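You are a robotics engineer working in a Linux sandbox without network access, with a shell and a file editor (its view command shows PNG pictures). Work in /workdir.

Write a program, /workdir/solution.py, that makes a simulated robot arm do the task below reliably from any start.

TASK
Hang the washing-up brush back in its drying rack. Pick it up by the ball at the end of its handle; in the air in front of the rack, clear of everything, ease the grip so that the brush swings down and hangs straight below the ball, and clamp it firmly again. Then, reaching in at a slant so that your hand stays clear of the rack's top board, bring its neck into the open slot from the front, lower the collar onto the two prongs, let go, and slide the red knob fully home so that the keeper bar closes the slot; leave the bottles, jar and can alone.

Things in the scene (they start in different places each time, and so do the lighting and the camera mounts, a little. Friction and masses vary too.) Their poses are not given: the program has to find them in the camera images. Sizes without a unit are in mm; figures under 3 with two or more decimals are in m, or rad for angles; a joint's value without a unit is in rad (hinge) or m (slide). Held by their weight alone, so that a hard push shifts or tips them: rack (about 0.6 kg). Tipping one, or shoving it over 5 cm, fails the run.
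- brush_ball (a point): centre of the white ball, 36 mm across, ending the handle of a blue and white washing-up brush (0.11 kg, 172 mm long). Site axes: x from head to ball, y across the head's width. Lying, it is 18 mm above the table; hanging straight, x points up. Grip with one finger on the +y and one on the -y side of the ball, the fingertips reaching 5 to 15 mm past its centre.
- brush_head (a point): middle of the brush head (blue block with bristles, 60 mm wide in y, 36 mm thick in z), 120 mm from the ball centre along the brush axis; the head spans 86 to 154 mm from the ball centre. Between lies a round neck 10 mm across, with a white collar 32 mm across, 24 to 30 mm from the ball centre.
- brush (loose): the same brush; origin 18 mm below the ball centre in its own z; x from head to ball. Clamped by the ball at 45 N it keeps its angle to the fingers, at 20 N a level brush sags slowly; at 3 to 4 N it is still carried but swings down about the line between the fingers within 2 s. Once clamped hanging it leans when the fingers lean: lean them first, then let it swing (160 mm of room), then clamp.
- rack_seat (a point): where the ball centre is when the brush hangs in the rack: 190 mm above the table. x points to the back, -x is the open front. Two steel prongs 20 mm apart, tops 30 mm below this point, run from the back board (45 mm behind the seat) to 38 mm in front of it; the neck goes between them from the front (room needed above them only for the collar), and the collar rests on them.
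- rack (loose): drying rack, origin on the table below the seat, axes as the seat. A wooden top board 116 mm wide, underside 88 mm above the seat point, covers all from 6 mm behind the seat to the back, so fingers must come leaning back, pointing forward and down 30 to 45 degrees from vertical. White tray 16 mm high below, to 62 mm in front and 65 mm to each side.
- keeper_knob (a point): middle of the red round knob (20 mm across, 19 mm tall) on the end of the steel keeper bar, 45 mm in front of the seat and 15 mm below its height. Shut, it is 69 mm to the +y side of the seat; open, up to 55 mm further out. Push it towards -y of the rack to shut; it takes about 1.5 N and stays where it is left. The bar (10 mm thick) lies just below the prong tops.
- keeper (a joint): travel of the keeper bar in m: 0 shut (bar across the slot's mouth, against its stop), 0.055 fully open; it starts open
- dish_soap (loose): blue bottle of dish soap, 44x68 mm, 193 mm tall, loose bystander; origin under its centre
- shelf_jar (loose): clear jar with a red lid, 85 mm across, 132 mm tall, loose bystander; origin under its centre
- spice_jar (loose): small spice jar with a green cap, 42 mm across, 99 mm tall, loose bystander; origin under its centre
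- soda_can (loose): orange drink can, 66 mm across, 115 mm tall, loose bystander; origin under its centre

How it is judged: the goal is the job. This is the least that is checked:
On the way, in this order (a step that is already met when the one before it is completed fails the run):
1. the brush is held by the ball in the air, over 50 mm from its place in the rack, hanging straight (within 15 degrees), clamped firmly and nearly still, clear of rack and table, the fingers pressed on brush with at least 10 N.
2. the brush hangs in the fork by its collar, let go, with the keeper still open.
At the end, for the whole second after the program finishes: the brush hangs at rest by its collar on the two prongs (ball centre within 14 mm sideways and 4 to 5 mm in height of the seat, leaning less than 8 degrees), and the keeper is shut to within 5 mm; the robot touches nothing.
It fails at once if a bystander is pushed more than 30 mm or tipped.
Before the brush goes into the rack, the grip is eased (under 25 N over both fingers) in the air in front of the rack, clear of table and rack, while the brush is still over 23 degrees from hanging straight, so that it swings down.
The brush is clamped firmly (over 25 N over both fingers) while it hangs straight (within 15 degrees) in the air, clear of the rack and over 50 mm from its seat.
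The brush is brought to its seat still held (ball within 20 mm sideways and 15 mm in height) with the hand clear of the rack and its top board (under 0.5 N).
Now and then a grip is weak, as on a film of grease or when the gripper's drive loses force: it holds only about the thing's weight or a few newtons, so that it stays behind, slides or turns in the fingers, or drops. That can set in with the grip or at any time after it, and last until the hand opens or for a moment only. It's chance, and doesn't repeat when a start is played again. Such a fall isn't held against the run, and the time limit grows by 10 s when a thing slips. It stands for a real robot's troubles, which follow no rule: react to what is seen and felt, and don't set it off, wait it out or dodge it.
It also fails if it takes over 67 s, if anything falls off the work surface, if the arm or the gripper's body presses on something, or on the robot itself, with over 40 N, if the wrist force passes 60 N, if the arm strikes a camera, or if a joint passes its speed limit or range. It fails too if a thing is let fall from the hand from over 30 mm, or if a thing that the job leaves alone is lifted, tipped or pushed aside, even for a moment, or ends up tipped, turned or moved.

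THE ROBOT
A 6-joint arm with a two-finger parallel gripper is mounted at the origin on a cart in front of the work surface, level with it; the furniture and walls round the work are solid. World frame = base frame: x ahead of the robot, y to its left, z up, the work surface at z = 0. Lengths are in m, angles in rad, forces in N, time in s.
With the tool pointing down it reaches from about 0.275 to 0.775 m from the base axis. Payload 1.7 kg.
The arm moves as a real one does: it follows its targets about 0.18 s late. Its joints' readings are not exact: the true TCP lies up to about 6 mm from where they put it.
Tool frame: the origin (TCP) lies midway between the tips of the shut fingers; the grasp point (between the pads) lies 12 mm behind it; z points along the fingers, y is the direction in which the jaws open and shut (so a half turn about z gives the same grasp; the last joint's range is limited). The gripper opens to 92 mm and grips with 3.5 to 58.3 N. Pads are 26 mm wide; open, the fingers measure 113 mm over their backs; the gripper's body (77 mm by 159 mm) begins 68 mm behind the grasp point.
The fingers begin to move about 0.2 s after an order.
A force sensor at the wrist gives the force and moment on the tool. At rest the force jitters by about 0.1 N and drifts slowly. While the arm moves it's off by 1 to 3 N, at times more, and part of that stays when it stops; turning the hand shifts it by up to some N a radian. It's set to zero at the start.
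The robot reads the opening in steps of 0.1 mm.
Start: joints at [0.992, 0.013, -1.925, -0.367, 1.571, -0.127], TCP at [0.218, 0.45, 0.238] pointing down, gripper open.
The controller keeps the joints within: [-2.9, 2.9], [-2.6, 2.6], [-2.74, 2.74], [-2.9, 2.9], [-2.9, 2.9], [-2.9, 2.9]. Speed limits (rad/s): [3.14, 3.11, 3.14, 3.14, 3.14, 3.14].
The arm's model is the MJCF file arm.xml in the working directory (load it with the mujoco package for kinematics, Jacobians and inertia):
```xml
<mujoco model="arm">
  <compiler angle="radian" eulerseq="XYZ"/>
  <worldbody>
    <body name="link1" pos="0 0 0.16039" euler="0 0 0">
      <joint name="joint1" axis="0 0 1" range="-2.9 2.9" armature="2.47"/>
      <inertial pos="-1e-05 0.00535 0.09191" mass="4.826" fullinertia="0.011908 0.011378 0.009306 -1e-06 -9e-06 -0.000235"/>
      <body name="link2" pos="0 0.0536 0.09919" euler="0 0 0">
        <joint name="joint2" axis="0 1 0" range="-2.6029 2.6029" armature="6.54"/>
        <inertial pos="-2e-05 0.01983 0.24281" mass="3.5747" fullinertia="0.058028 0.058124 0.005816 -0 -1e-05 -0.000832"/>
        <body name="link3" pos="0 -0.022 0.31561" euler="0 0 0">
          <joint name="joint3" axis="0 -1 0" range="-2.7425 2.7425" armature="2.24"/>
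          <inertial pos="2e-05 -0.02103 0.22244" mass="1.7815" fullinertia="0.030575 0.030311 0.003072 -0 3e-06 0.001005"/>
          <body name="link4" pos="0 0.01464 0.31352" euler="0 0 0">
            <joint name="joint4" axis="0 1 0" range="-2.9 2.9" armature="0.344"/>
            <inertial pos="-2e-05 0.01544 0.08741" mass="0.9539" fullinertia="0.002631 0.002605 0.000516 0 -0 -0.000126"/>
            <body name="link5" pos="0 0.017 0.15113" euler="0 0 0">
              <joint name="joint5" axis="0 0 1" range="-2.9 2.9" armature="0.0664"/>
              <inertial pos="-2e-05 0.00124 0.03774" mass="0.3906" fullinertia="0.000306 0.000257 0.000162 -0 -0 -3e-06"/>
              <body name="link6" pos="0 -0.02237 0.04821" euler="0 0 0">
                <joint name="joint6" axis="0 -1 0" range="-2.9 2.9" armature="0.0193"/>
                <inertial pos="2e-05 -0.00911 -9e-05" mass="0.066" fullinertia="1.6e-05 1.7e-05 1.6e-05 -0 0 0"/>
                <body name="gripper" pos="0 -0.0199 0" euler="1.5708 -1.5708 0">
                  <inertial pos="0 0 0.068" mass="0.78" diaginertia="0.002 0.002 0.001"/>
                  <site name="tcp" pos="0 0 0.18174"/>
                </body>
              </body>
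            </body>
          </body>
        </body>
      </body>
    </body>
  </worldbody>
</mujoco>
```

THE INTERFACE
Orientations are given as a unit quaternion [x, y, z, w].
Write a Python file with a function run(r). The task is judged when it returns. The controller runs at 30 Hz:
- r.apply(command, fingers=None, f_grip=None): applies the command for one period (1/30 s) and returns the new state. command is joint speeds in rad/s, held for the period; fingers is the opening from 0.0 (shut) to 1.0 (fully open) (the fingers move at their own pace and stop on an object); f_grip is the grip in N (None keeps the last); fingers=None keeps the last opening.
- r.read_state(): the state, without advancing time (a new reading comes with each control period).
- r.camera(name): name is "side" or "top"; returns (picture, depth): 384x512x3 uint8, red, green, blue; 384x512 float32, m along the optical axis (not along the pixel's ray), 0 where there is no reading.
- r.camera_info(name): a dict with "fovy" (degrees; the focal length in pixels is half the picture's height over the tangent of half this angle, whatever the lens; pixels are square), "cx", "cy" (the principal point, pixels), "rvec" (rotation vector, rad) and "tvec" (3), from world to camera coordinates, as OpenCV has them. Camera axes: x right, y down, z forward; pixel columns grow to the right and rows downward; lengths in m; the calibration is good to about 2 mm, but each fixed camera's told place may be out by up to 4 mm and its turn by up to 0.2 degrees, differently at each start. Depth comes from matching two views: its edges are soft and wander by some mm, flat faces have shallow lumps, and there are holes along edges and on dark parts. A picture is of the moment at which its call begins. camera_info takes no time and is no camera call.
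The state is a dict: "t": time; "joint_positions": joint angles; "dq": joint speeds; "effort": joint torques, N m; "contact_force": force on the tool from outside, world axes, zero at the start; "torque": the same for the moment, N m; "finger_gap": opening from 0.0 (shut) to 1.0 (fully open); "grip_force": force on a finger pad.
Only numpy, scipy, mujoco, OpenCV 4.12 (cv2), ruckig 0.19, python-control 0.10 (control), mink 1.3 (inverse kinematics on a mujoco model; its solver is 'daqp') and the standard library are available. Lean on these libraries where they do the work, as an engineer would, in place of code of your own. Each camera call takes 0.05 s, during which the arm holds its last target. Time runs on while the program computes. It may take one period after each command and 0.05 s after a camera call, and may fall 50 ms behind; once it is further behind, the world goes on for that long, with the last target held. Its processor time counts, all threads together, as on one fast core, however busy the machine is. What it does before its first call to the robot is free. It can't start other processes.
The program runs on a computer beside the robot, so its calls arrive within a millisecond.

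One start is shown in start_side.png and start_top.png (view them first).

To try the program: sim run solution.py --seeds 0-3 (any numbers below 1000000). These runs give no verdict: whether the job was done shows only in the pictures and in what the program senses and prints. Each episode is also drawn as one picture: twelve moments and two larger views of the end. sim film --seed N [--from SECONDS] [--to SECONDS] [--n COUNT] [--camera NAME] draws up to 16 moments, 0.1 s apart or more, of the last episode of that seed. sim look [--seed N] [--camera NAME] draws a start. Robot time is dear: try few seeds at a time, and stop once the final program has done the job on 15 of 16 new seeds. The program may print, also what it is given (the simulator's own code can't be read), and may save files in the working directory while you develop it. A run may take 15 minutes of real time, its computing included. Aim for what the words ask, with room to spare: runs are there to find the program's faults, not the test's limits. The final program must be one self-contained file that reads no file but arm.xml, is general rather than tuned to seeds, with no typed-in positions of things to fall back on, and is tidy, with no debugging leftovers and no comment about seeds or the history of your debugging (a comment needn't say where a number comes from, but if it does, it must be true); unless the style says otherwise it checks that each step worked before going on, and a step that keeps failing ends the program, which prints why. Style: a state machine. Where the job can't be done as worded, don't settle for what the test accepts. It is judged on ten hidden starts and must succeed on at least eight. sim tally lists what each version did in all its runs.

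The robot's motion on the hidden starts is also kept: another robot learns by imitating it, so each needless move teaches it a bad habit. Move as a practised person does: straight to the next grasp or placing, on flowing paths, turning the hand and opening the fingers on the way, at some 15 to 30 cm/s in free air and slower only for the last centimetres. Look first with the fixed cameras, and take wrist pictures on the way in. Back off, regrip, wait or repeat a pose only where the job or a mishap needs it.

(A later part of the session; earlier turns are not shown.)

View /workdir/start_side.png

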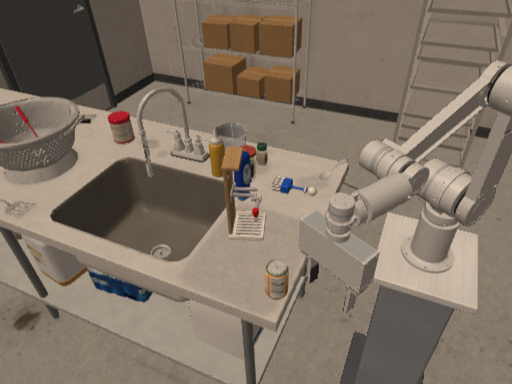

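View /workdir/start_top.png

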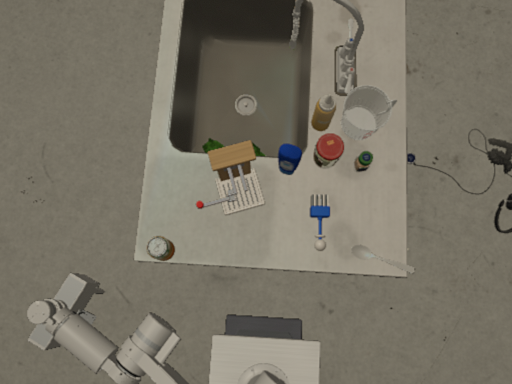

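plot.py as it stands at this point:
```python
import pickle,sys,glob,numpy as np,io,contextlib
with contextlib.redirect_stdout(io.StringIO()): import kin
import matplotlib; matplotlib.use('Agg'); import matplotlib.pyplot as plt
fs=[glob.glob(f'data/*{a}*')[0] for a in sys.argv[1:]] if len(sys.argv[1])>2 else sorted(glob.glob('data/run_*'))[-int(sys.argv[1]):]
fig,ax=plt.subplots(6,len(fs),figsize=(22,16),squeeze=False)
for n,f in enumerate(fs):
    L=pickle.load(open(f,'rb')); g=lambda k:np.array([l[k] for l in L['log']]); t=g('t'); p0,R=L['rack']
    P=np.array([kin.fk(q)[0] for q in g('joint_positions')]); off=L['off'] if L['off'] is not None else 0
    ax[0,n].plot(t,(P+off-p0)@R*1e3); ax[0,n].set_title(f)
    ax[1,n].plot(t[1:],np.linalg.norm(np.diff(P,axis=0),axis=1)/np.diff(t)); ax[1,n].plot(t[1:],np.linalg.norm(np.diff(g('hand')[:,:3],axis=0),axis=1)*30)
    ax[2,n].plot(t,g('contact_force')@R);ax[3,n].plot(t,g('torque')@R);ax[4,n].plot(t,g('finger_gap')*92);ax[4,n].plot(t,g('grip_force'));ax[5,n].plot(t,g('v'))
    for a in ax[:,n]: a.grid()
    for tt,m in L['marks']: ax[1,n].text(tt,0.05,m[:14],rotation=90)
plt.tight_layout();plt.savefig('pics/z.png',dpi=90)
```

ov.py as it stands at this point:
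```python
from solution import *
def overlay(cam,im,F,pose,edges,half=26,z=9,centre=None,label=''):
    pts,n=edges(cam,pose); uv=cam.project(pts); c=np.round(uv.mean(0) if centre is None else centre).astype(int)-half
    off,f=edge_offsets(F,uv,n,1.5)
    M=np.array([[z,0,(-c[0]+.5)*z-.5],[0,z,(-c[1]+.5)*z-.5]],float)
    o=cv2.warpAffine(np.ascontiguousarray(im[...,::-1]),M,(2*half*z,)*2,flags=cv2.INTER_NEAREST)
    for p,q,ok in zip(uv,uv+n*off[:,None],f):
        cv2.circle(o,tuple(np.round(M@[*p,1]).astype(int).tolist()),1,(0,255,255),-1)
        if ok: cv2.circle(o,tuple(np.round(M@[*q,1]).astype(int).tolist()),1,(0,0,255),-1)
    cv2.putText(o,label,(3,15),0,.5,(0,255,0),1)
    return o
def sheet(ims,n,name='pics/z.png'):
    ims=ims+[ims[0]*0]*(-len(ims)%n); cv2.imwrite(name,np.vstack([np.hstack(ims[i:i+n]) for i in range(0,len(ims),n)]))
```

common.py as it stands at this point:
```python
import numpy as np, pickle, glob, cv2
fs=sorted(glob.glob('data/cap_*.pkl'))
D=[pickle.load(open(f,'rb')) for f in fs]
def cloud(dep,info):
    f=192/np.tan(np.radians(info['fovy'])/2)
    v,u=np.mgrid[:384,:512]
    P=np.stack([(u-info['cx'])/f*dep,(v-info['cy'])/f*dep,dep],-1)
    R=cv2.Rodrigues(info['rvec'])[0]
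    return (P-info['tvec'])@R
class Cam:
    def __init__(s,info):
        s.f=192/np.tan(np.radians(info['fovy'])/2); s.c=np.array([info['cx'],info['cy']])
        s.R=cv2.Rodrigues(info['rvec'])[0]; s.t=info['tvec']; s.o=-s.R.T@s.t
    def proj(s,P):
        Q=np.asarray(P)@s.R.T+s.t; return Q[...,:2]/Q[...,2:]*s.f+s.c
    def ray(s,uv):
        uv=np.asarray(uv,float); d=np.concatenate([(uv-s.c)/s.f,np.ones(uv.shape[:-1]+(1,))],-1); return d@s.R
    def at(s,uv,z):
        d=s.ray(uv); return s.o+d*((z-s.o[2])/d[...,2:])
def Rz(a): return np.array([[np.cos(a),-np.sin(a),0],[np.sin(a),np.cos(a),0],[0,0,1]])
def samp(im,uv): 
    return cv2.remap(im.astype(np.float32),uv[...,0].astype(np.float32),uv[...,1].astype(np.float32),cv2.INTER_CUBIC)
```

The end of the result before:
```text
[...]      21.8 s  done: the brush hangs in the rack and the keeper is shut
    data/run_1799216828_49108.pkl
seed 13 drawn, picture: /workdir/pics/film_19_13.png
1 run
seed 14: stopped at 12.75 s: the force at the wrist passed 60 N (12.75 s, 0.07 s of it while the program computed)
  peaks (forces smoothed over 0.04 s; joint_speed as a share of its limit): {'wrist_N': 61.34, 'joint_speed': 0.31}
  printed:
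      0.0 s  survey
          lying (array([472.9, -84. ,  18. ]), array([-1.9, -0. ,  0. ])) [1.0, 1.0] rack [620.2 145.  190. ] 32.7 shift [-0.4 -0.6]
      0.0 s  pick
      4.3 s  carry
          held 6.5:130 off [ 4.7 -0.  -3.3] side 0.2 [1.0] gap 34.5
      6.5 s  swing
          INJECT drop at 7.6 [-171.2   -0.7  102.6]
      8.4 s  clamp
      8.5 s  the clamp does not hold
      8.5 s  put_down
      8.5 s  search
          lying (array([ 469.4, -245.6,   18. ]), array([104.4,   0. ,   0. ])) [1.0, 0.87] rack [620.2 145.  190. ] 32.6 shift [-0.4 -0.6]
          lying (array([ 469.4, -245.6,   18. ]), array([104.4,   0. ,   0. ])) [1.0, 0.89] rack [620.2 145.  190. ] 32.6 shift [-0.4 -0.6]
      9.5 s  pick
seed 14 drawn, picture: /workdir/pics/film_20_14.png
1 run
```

```bash
cd /workdir; sim film --seed 14 --from 9.5 --to 12.75 --n 12; sim film --seed 12 --from 15.7 --to 16.8 --n 12; python plot.py _8617
```

View /workdir/pics/film_20_14.png

View /workdir/pics/z.png

```text
picture: /workdir/pics/part_0_14.png
picture: /workdir/pics/part_1_12.png
```

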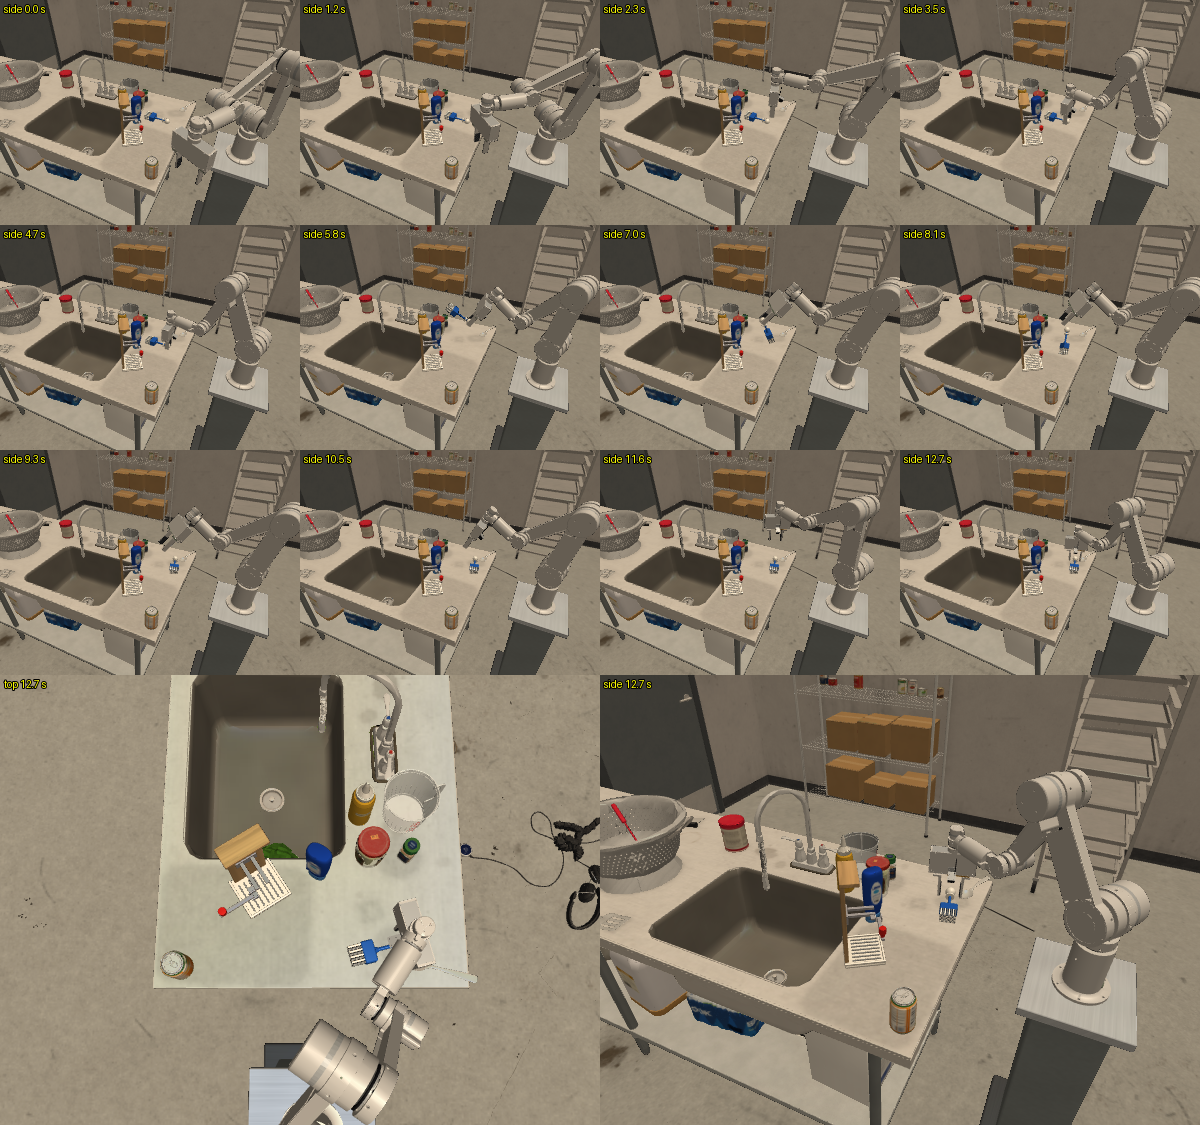

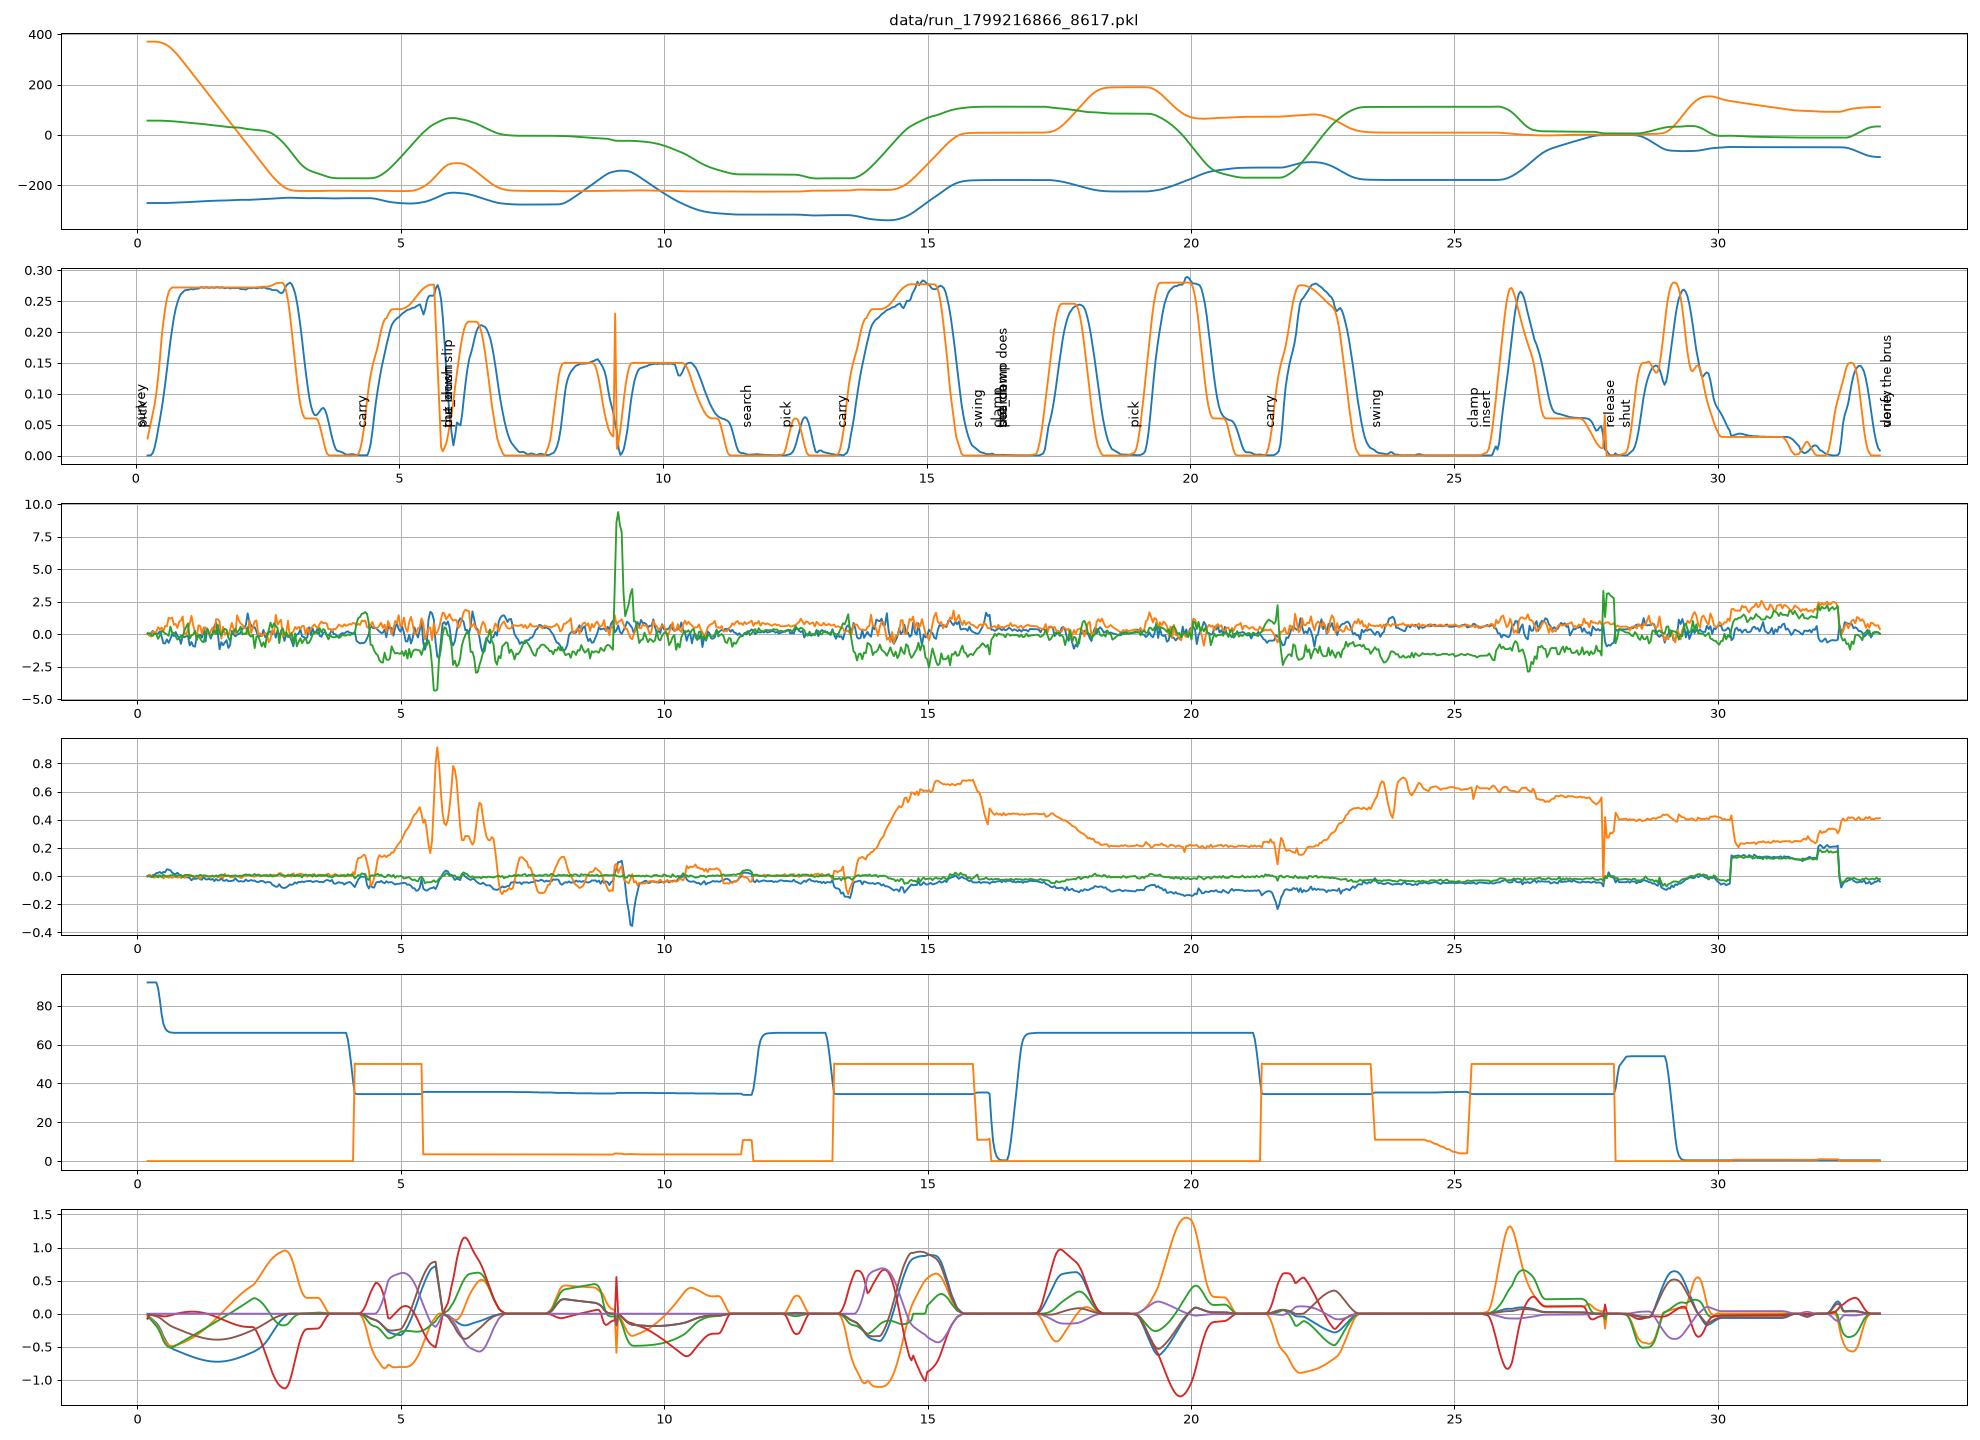

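```bash
cd /workdir; cat > t7.py <<'E'
import pickle,sys,glob
from ov import *
np.set_printoptions(precision=1,suppress=True,linewidth=200)
ims=[]
FING=grid((-.013,.013),(-.0278,-.0173),(0,-.05))
def finger_edges(cam,pose):
    o=Outline(cam,pose.world(FING)); L=pose.local(o.points)
    k=(L[:,2]>-.04)&(L[:,1]<-.027)&((L[:,0]<-.012)|(L[:,2]>-.001)); return o.points[k],o.normals[k]
for f in sorted(glob.glob('data/run_*'))[-int(sys.argv[1]):]:
    L=pickle.load(open(f,'rb')); 
    class Fake:
        def camera_info(s,n): return L['info'][n]
        def camera(s,n):
            p=s.cur[n]; return p[2],(None if p[3] is None else p[3].astype(np.float32))
    r=Fake(); r.cur={p[1]:p for p in L['pics'][:2]}; e=Eyes(r); e.survey(np.zeros((1,3)))
    T=np.array([l['t'] for l in L['log']]); t1=[t for t,m in L['marks'] if m=='insert'][-1]
    tp=[p for p in L['pics'] if p[1]=='top' and p[0]<=t1][-1]; print(f)
    ts=[t for t,m in L['marks'] if m in('swing','insert')]
    for p in L['pics']:
        if p[1]=='side' and p[0] in ts:
            l=L['log'][np.searchsorted(T,p[0])]; h=l['hand']; A=tool_axes(*h[3:]); nom=h[:3]-GRASP_DEPTH*A[:,2]
            r.cur={'side':p,'top':tp}; b=e.held_brush(nom,True)
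            if b is None: print('none');continue
            g=Pose(h[:3]+A[:,1]*(A[:,1]@(b.p-nom)),A); F=-p[2].astype(np.float32).sum(2)
            fp,s=fit_pose(g,(.01,1e-6,.01,1e-6,1e-6,1e-6),[(e.side,F,finger_edges)],A)
            print('  %.1f'%p[0],'ball in tool',fp.local(b.p)*1e3,'tcp err rack',e.rack.R.T@(fp.p-h[:3])*1e3,s)
            ims.append(overlay(e.side,p[2],F,fp,finger_edges,20,8,centre=e.side.project(nom),label=f[-10:]))
    if '_8617' in f:
        for l in L['log']:
            if 15.85<l['t']<16.25: print('%.2f %.2f %.2f'%(l['t'],l['finger_gap']*92,l['grip_force']),l['contact_force'],l['torque']*100)
sheet(ims,6)
E
python t7.py 7
```

View /workdir/pics/z.png

View /workdir/pics/part_0_14.png

```text
data/run_1799216699_39290.pkl
  6.5 ball in tool [  0.1   0.  -10.3] tcp err rack [-1.9  0.  -1. ] [np.float64(1.0)]
  8.2 ball in tool [ -0.8   0.  -11.7] tcp err rack [-1.7  0.2 -1.3] [np.float64(1.0)]
data/run_1799216704_48583.pkl
  7.1 ball in tool [ 1.3 -0.  -9.6] tcp err rack [-2.2  2.8  0.2] [np.float64(1.0)]
  9.3 ball in tool [ -0.    0.  -10.3] tcp err rack [-1.6  3.  -0.1] [np.float64(1.0)]
data/run_1799216705_39698.pkl
  6.4 ball in tool [  0.8  -0.  -10.3] tcp err rack [-3.6  6.6  1.3] [np.float64(1.0)]
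  8.5 ball in tool [-2.9 -0.  -7.3] tcp err rack [-2.7  6.8  1.4] [np.float64(1.0)]
data/run_1799216710_46779.pkl
  7.0 ball in tool [ -2.5  -0.  -10.1] tcp err rack [3.7 3.3 0. ] [np.float64(1.0)]
  9.3 ball in tool [ -5.7   0.  -10.1] tcp err rack [ 3.4  3.3 -1.2] [np.float64(1.0)]
data/run_1799216828_49108.pkl
  12.3 ball in tool [-1.2  0.  -9.8] tcp err rack [ 4.5  2.8 -0.6] [np.float64(1.0)]
  14.1 ball in tool [ -4.8  -0.  -10.6] tcp err rack [5.2 2.9 0.2] [np.float64(1.0)]
data/run_1799216831_23392.pkl
  10.5 ball in tool [  1.3   0.  -11. ] tcp err rack [-6.2  3.7 -0.4] [np.float64(0.9090909090909091)]
  12.3 ball in tool [ -1.   -0.  -10.4] tcp err rack [-5.7  4.1  0.7] [np.float64(0.9545454545454546)]
data/run_1799216866_8617.pkl
  15.9 ball in tool [-1.2 -0.  -9.3] tcp err rack [-2.3  5.3  0.1] [np.float64(1.0)]
  23.4 ball in tool [-1.5  0.  -8.5] tcp err rack [-0.   5.5 -1.1] [np.float64(1.0)]
  25.5 ball in tool [ -1.3  -0.  -11. ] tcp err rack [-0.9  5.3  0.7] [np.float64(1.0)]
15.86 34.50 50.00 [-0.1  0.7 -1.6] [-28.8  62.2  -1.6]
15.94 35.32 10.98 [-0.1  0.4 -1.1] [-26.   54.7   1.1]
15.97 35.32 11.00 [-0.2  0.7 -1. ] [-25.1  54.3  -2.4]
16.01 35.32 11.00 [ 0.   0.8 -0.9] [-25.   50.9  -2.4]
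16.04 35.32 11.00 [ 0.3  0.8 -0.7] [-22.1  45.2  -2.1]
16.07 35.32 11.00 [ 0.6  1.2 -0.8] [-20.1  40.1  -2. ]
16.11 35.32 11.00 [ 1.3  1.3 -1. ] [-18.6  35.8  -1.1]
16.14 35.32 11.00 [ 1.1  0.9 -0.8] [-17.3  32.6  -2. ]
16.18 34.60 11.56 [ 1.2  1.  -1.6] [-22.3  42.9  -2.6]
16.21 20.82 0.00 [ 0.1  0.6 -0.4] [-20.8  41.7  -1.9]
16.24 10.31 0.00 [ 0.1  0.7 -0.2] [-19.8  40.   -2.6]
```

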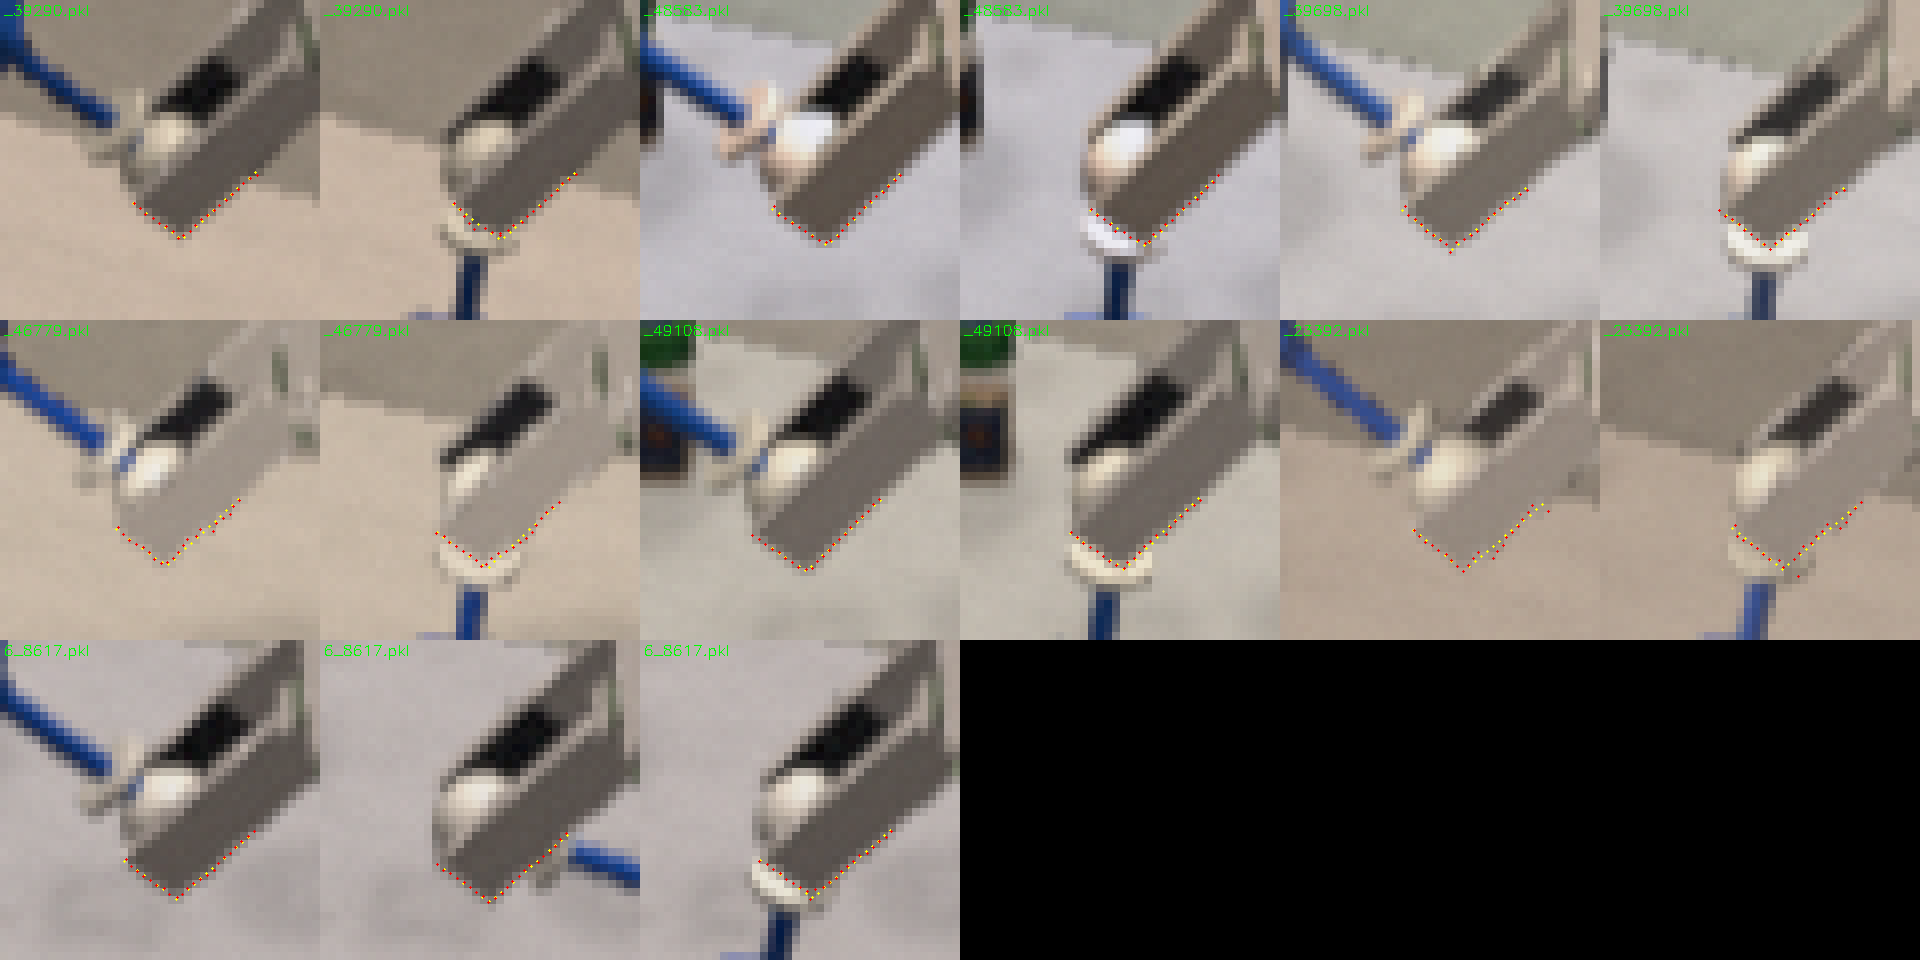

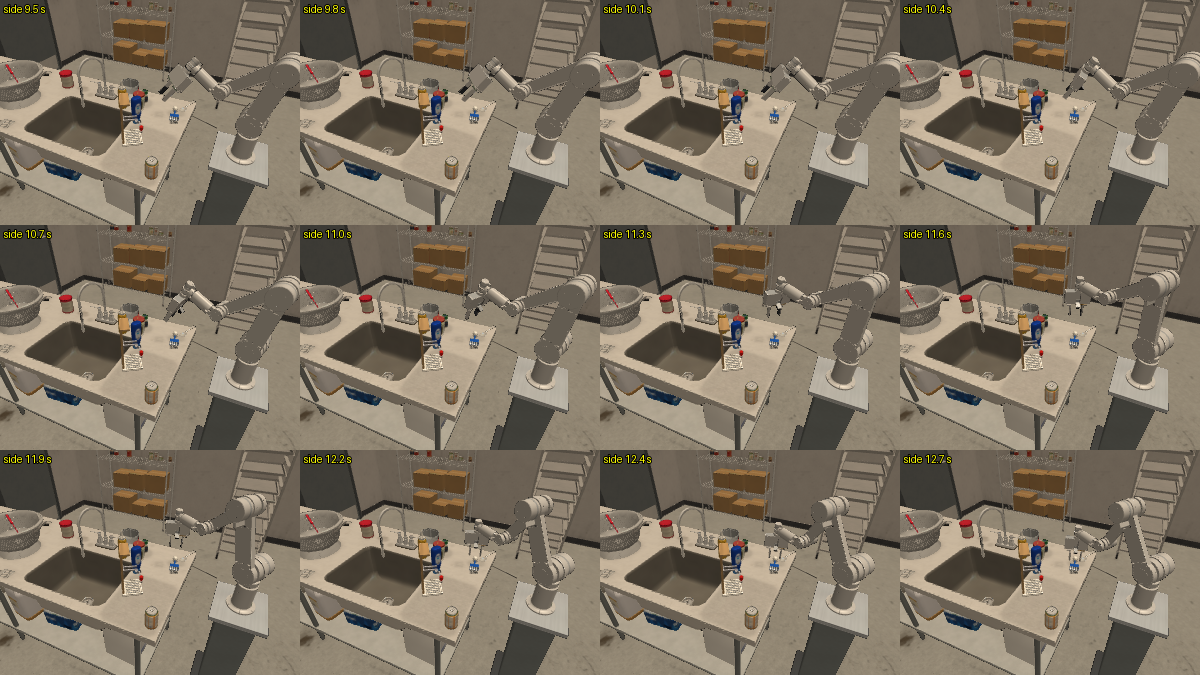

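```bash
cd /workdir; cat > t8.py <<'E'
from common import *
import matplotlib; matplotlib.use('Agg'); import matplotlib.pyplot as plt
fig,ax=plt.subplots(3,4,figsize=(21,15))
g=np.mgrid[.3:.62:.002,-.47:-.12:.002]; Q=np.stack([g[0],g[1],g[0]*0+.01],-1)
for i,d in enumerate(D[:4]):
    C=Cam(d['top_info']); uv=C.proj(Q); ex=(-.47,-.12,.3,.62)
    ax[0,i].imshow(samp(d['top'][0][0],uv)/255,origin='lower',extent=ex)
    for k,ns in ((1,1),(2,4)):
        z=np.nanmean([np.where(x[1]>0,cloud(x[1],d['top_info'])[...,2],np.nan) for x in d['top'][:ns]],0); z=np.nan_to_num(z); z=cv2.GaussianBlur(z.clip(-.03,.1),(0,0),1.5)
        Z=samp(z,uv); ax[k,i].imshow(Z-np.median(Z[50:120]),origin='lower',extent=ex,vmin=-.005,vmax=.025,cmap='turbo')
    for a in ax[:,i]: a.plot([-.2456,-.2456-.044*.249],[.4694,.4694-.044*.968],'k.-')
plt.tight_layout();plt.savefig('pics/z.png',dpi=80)
E
python t8.py 2>/dev/null
```

View /workdir/pics/z.png

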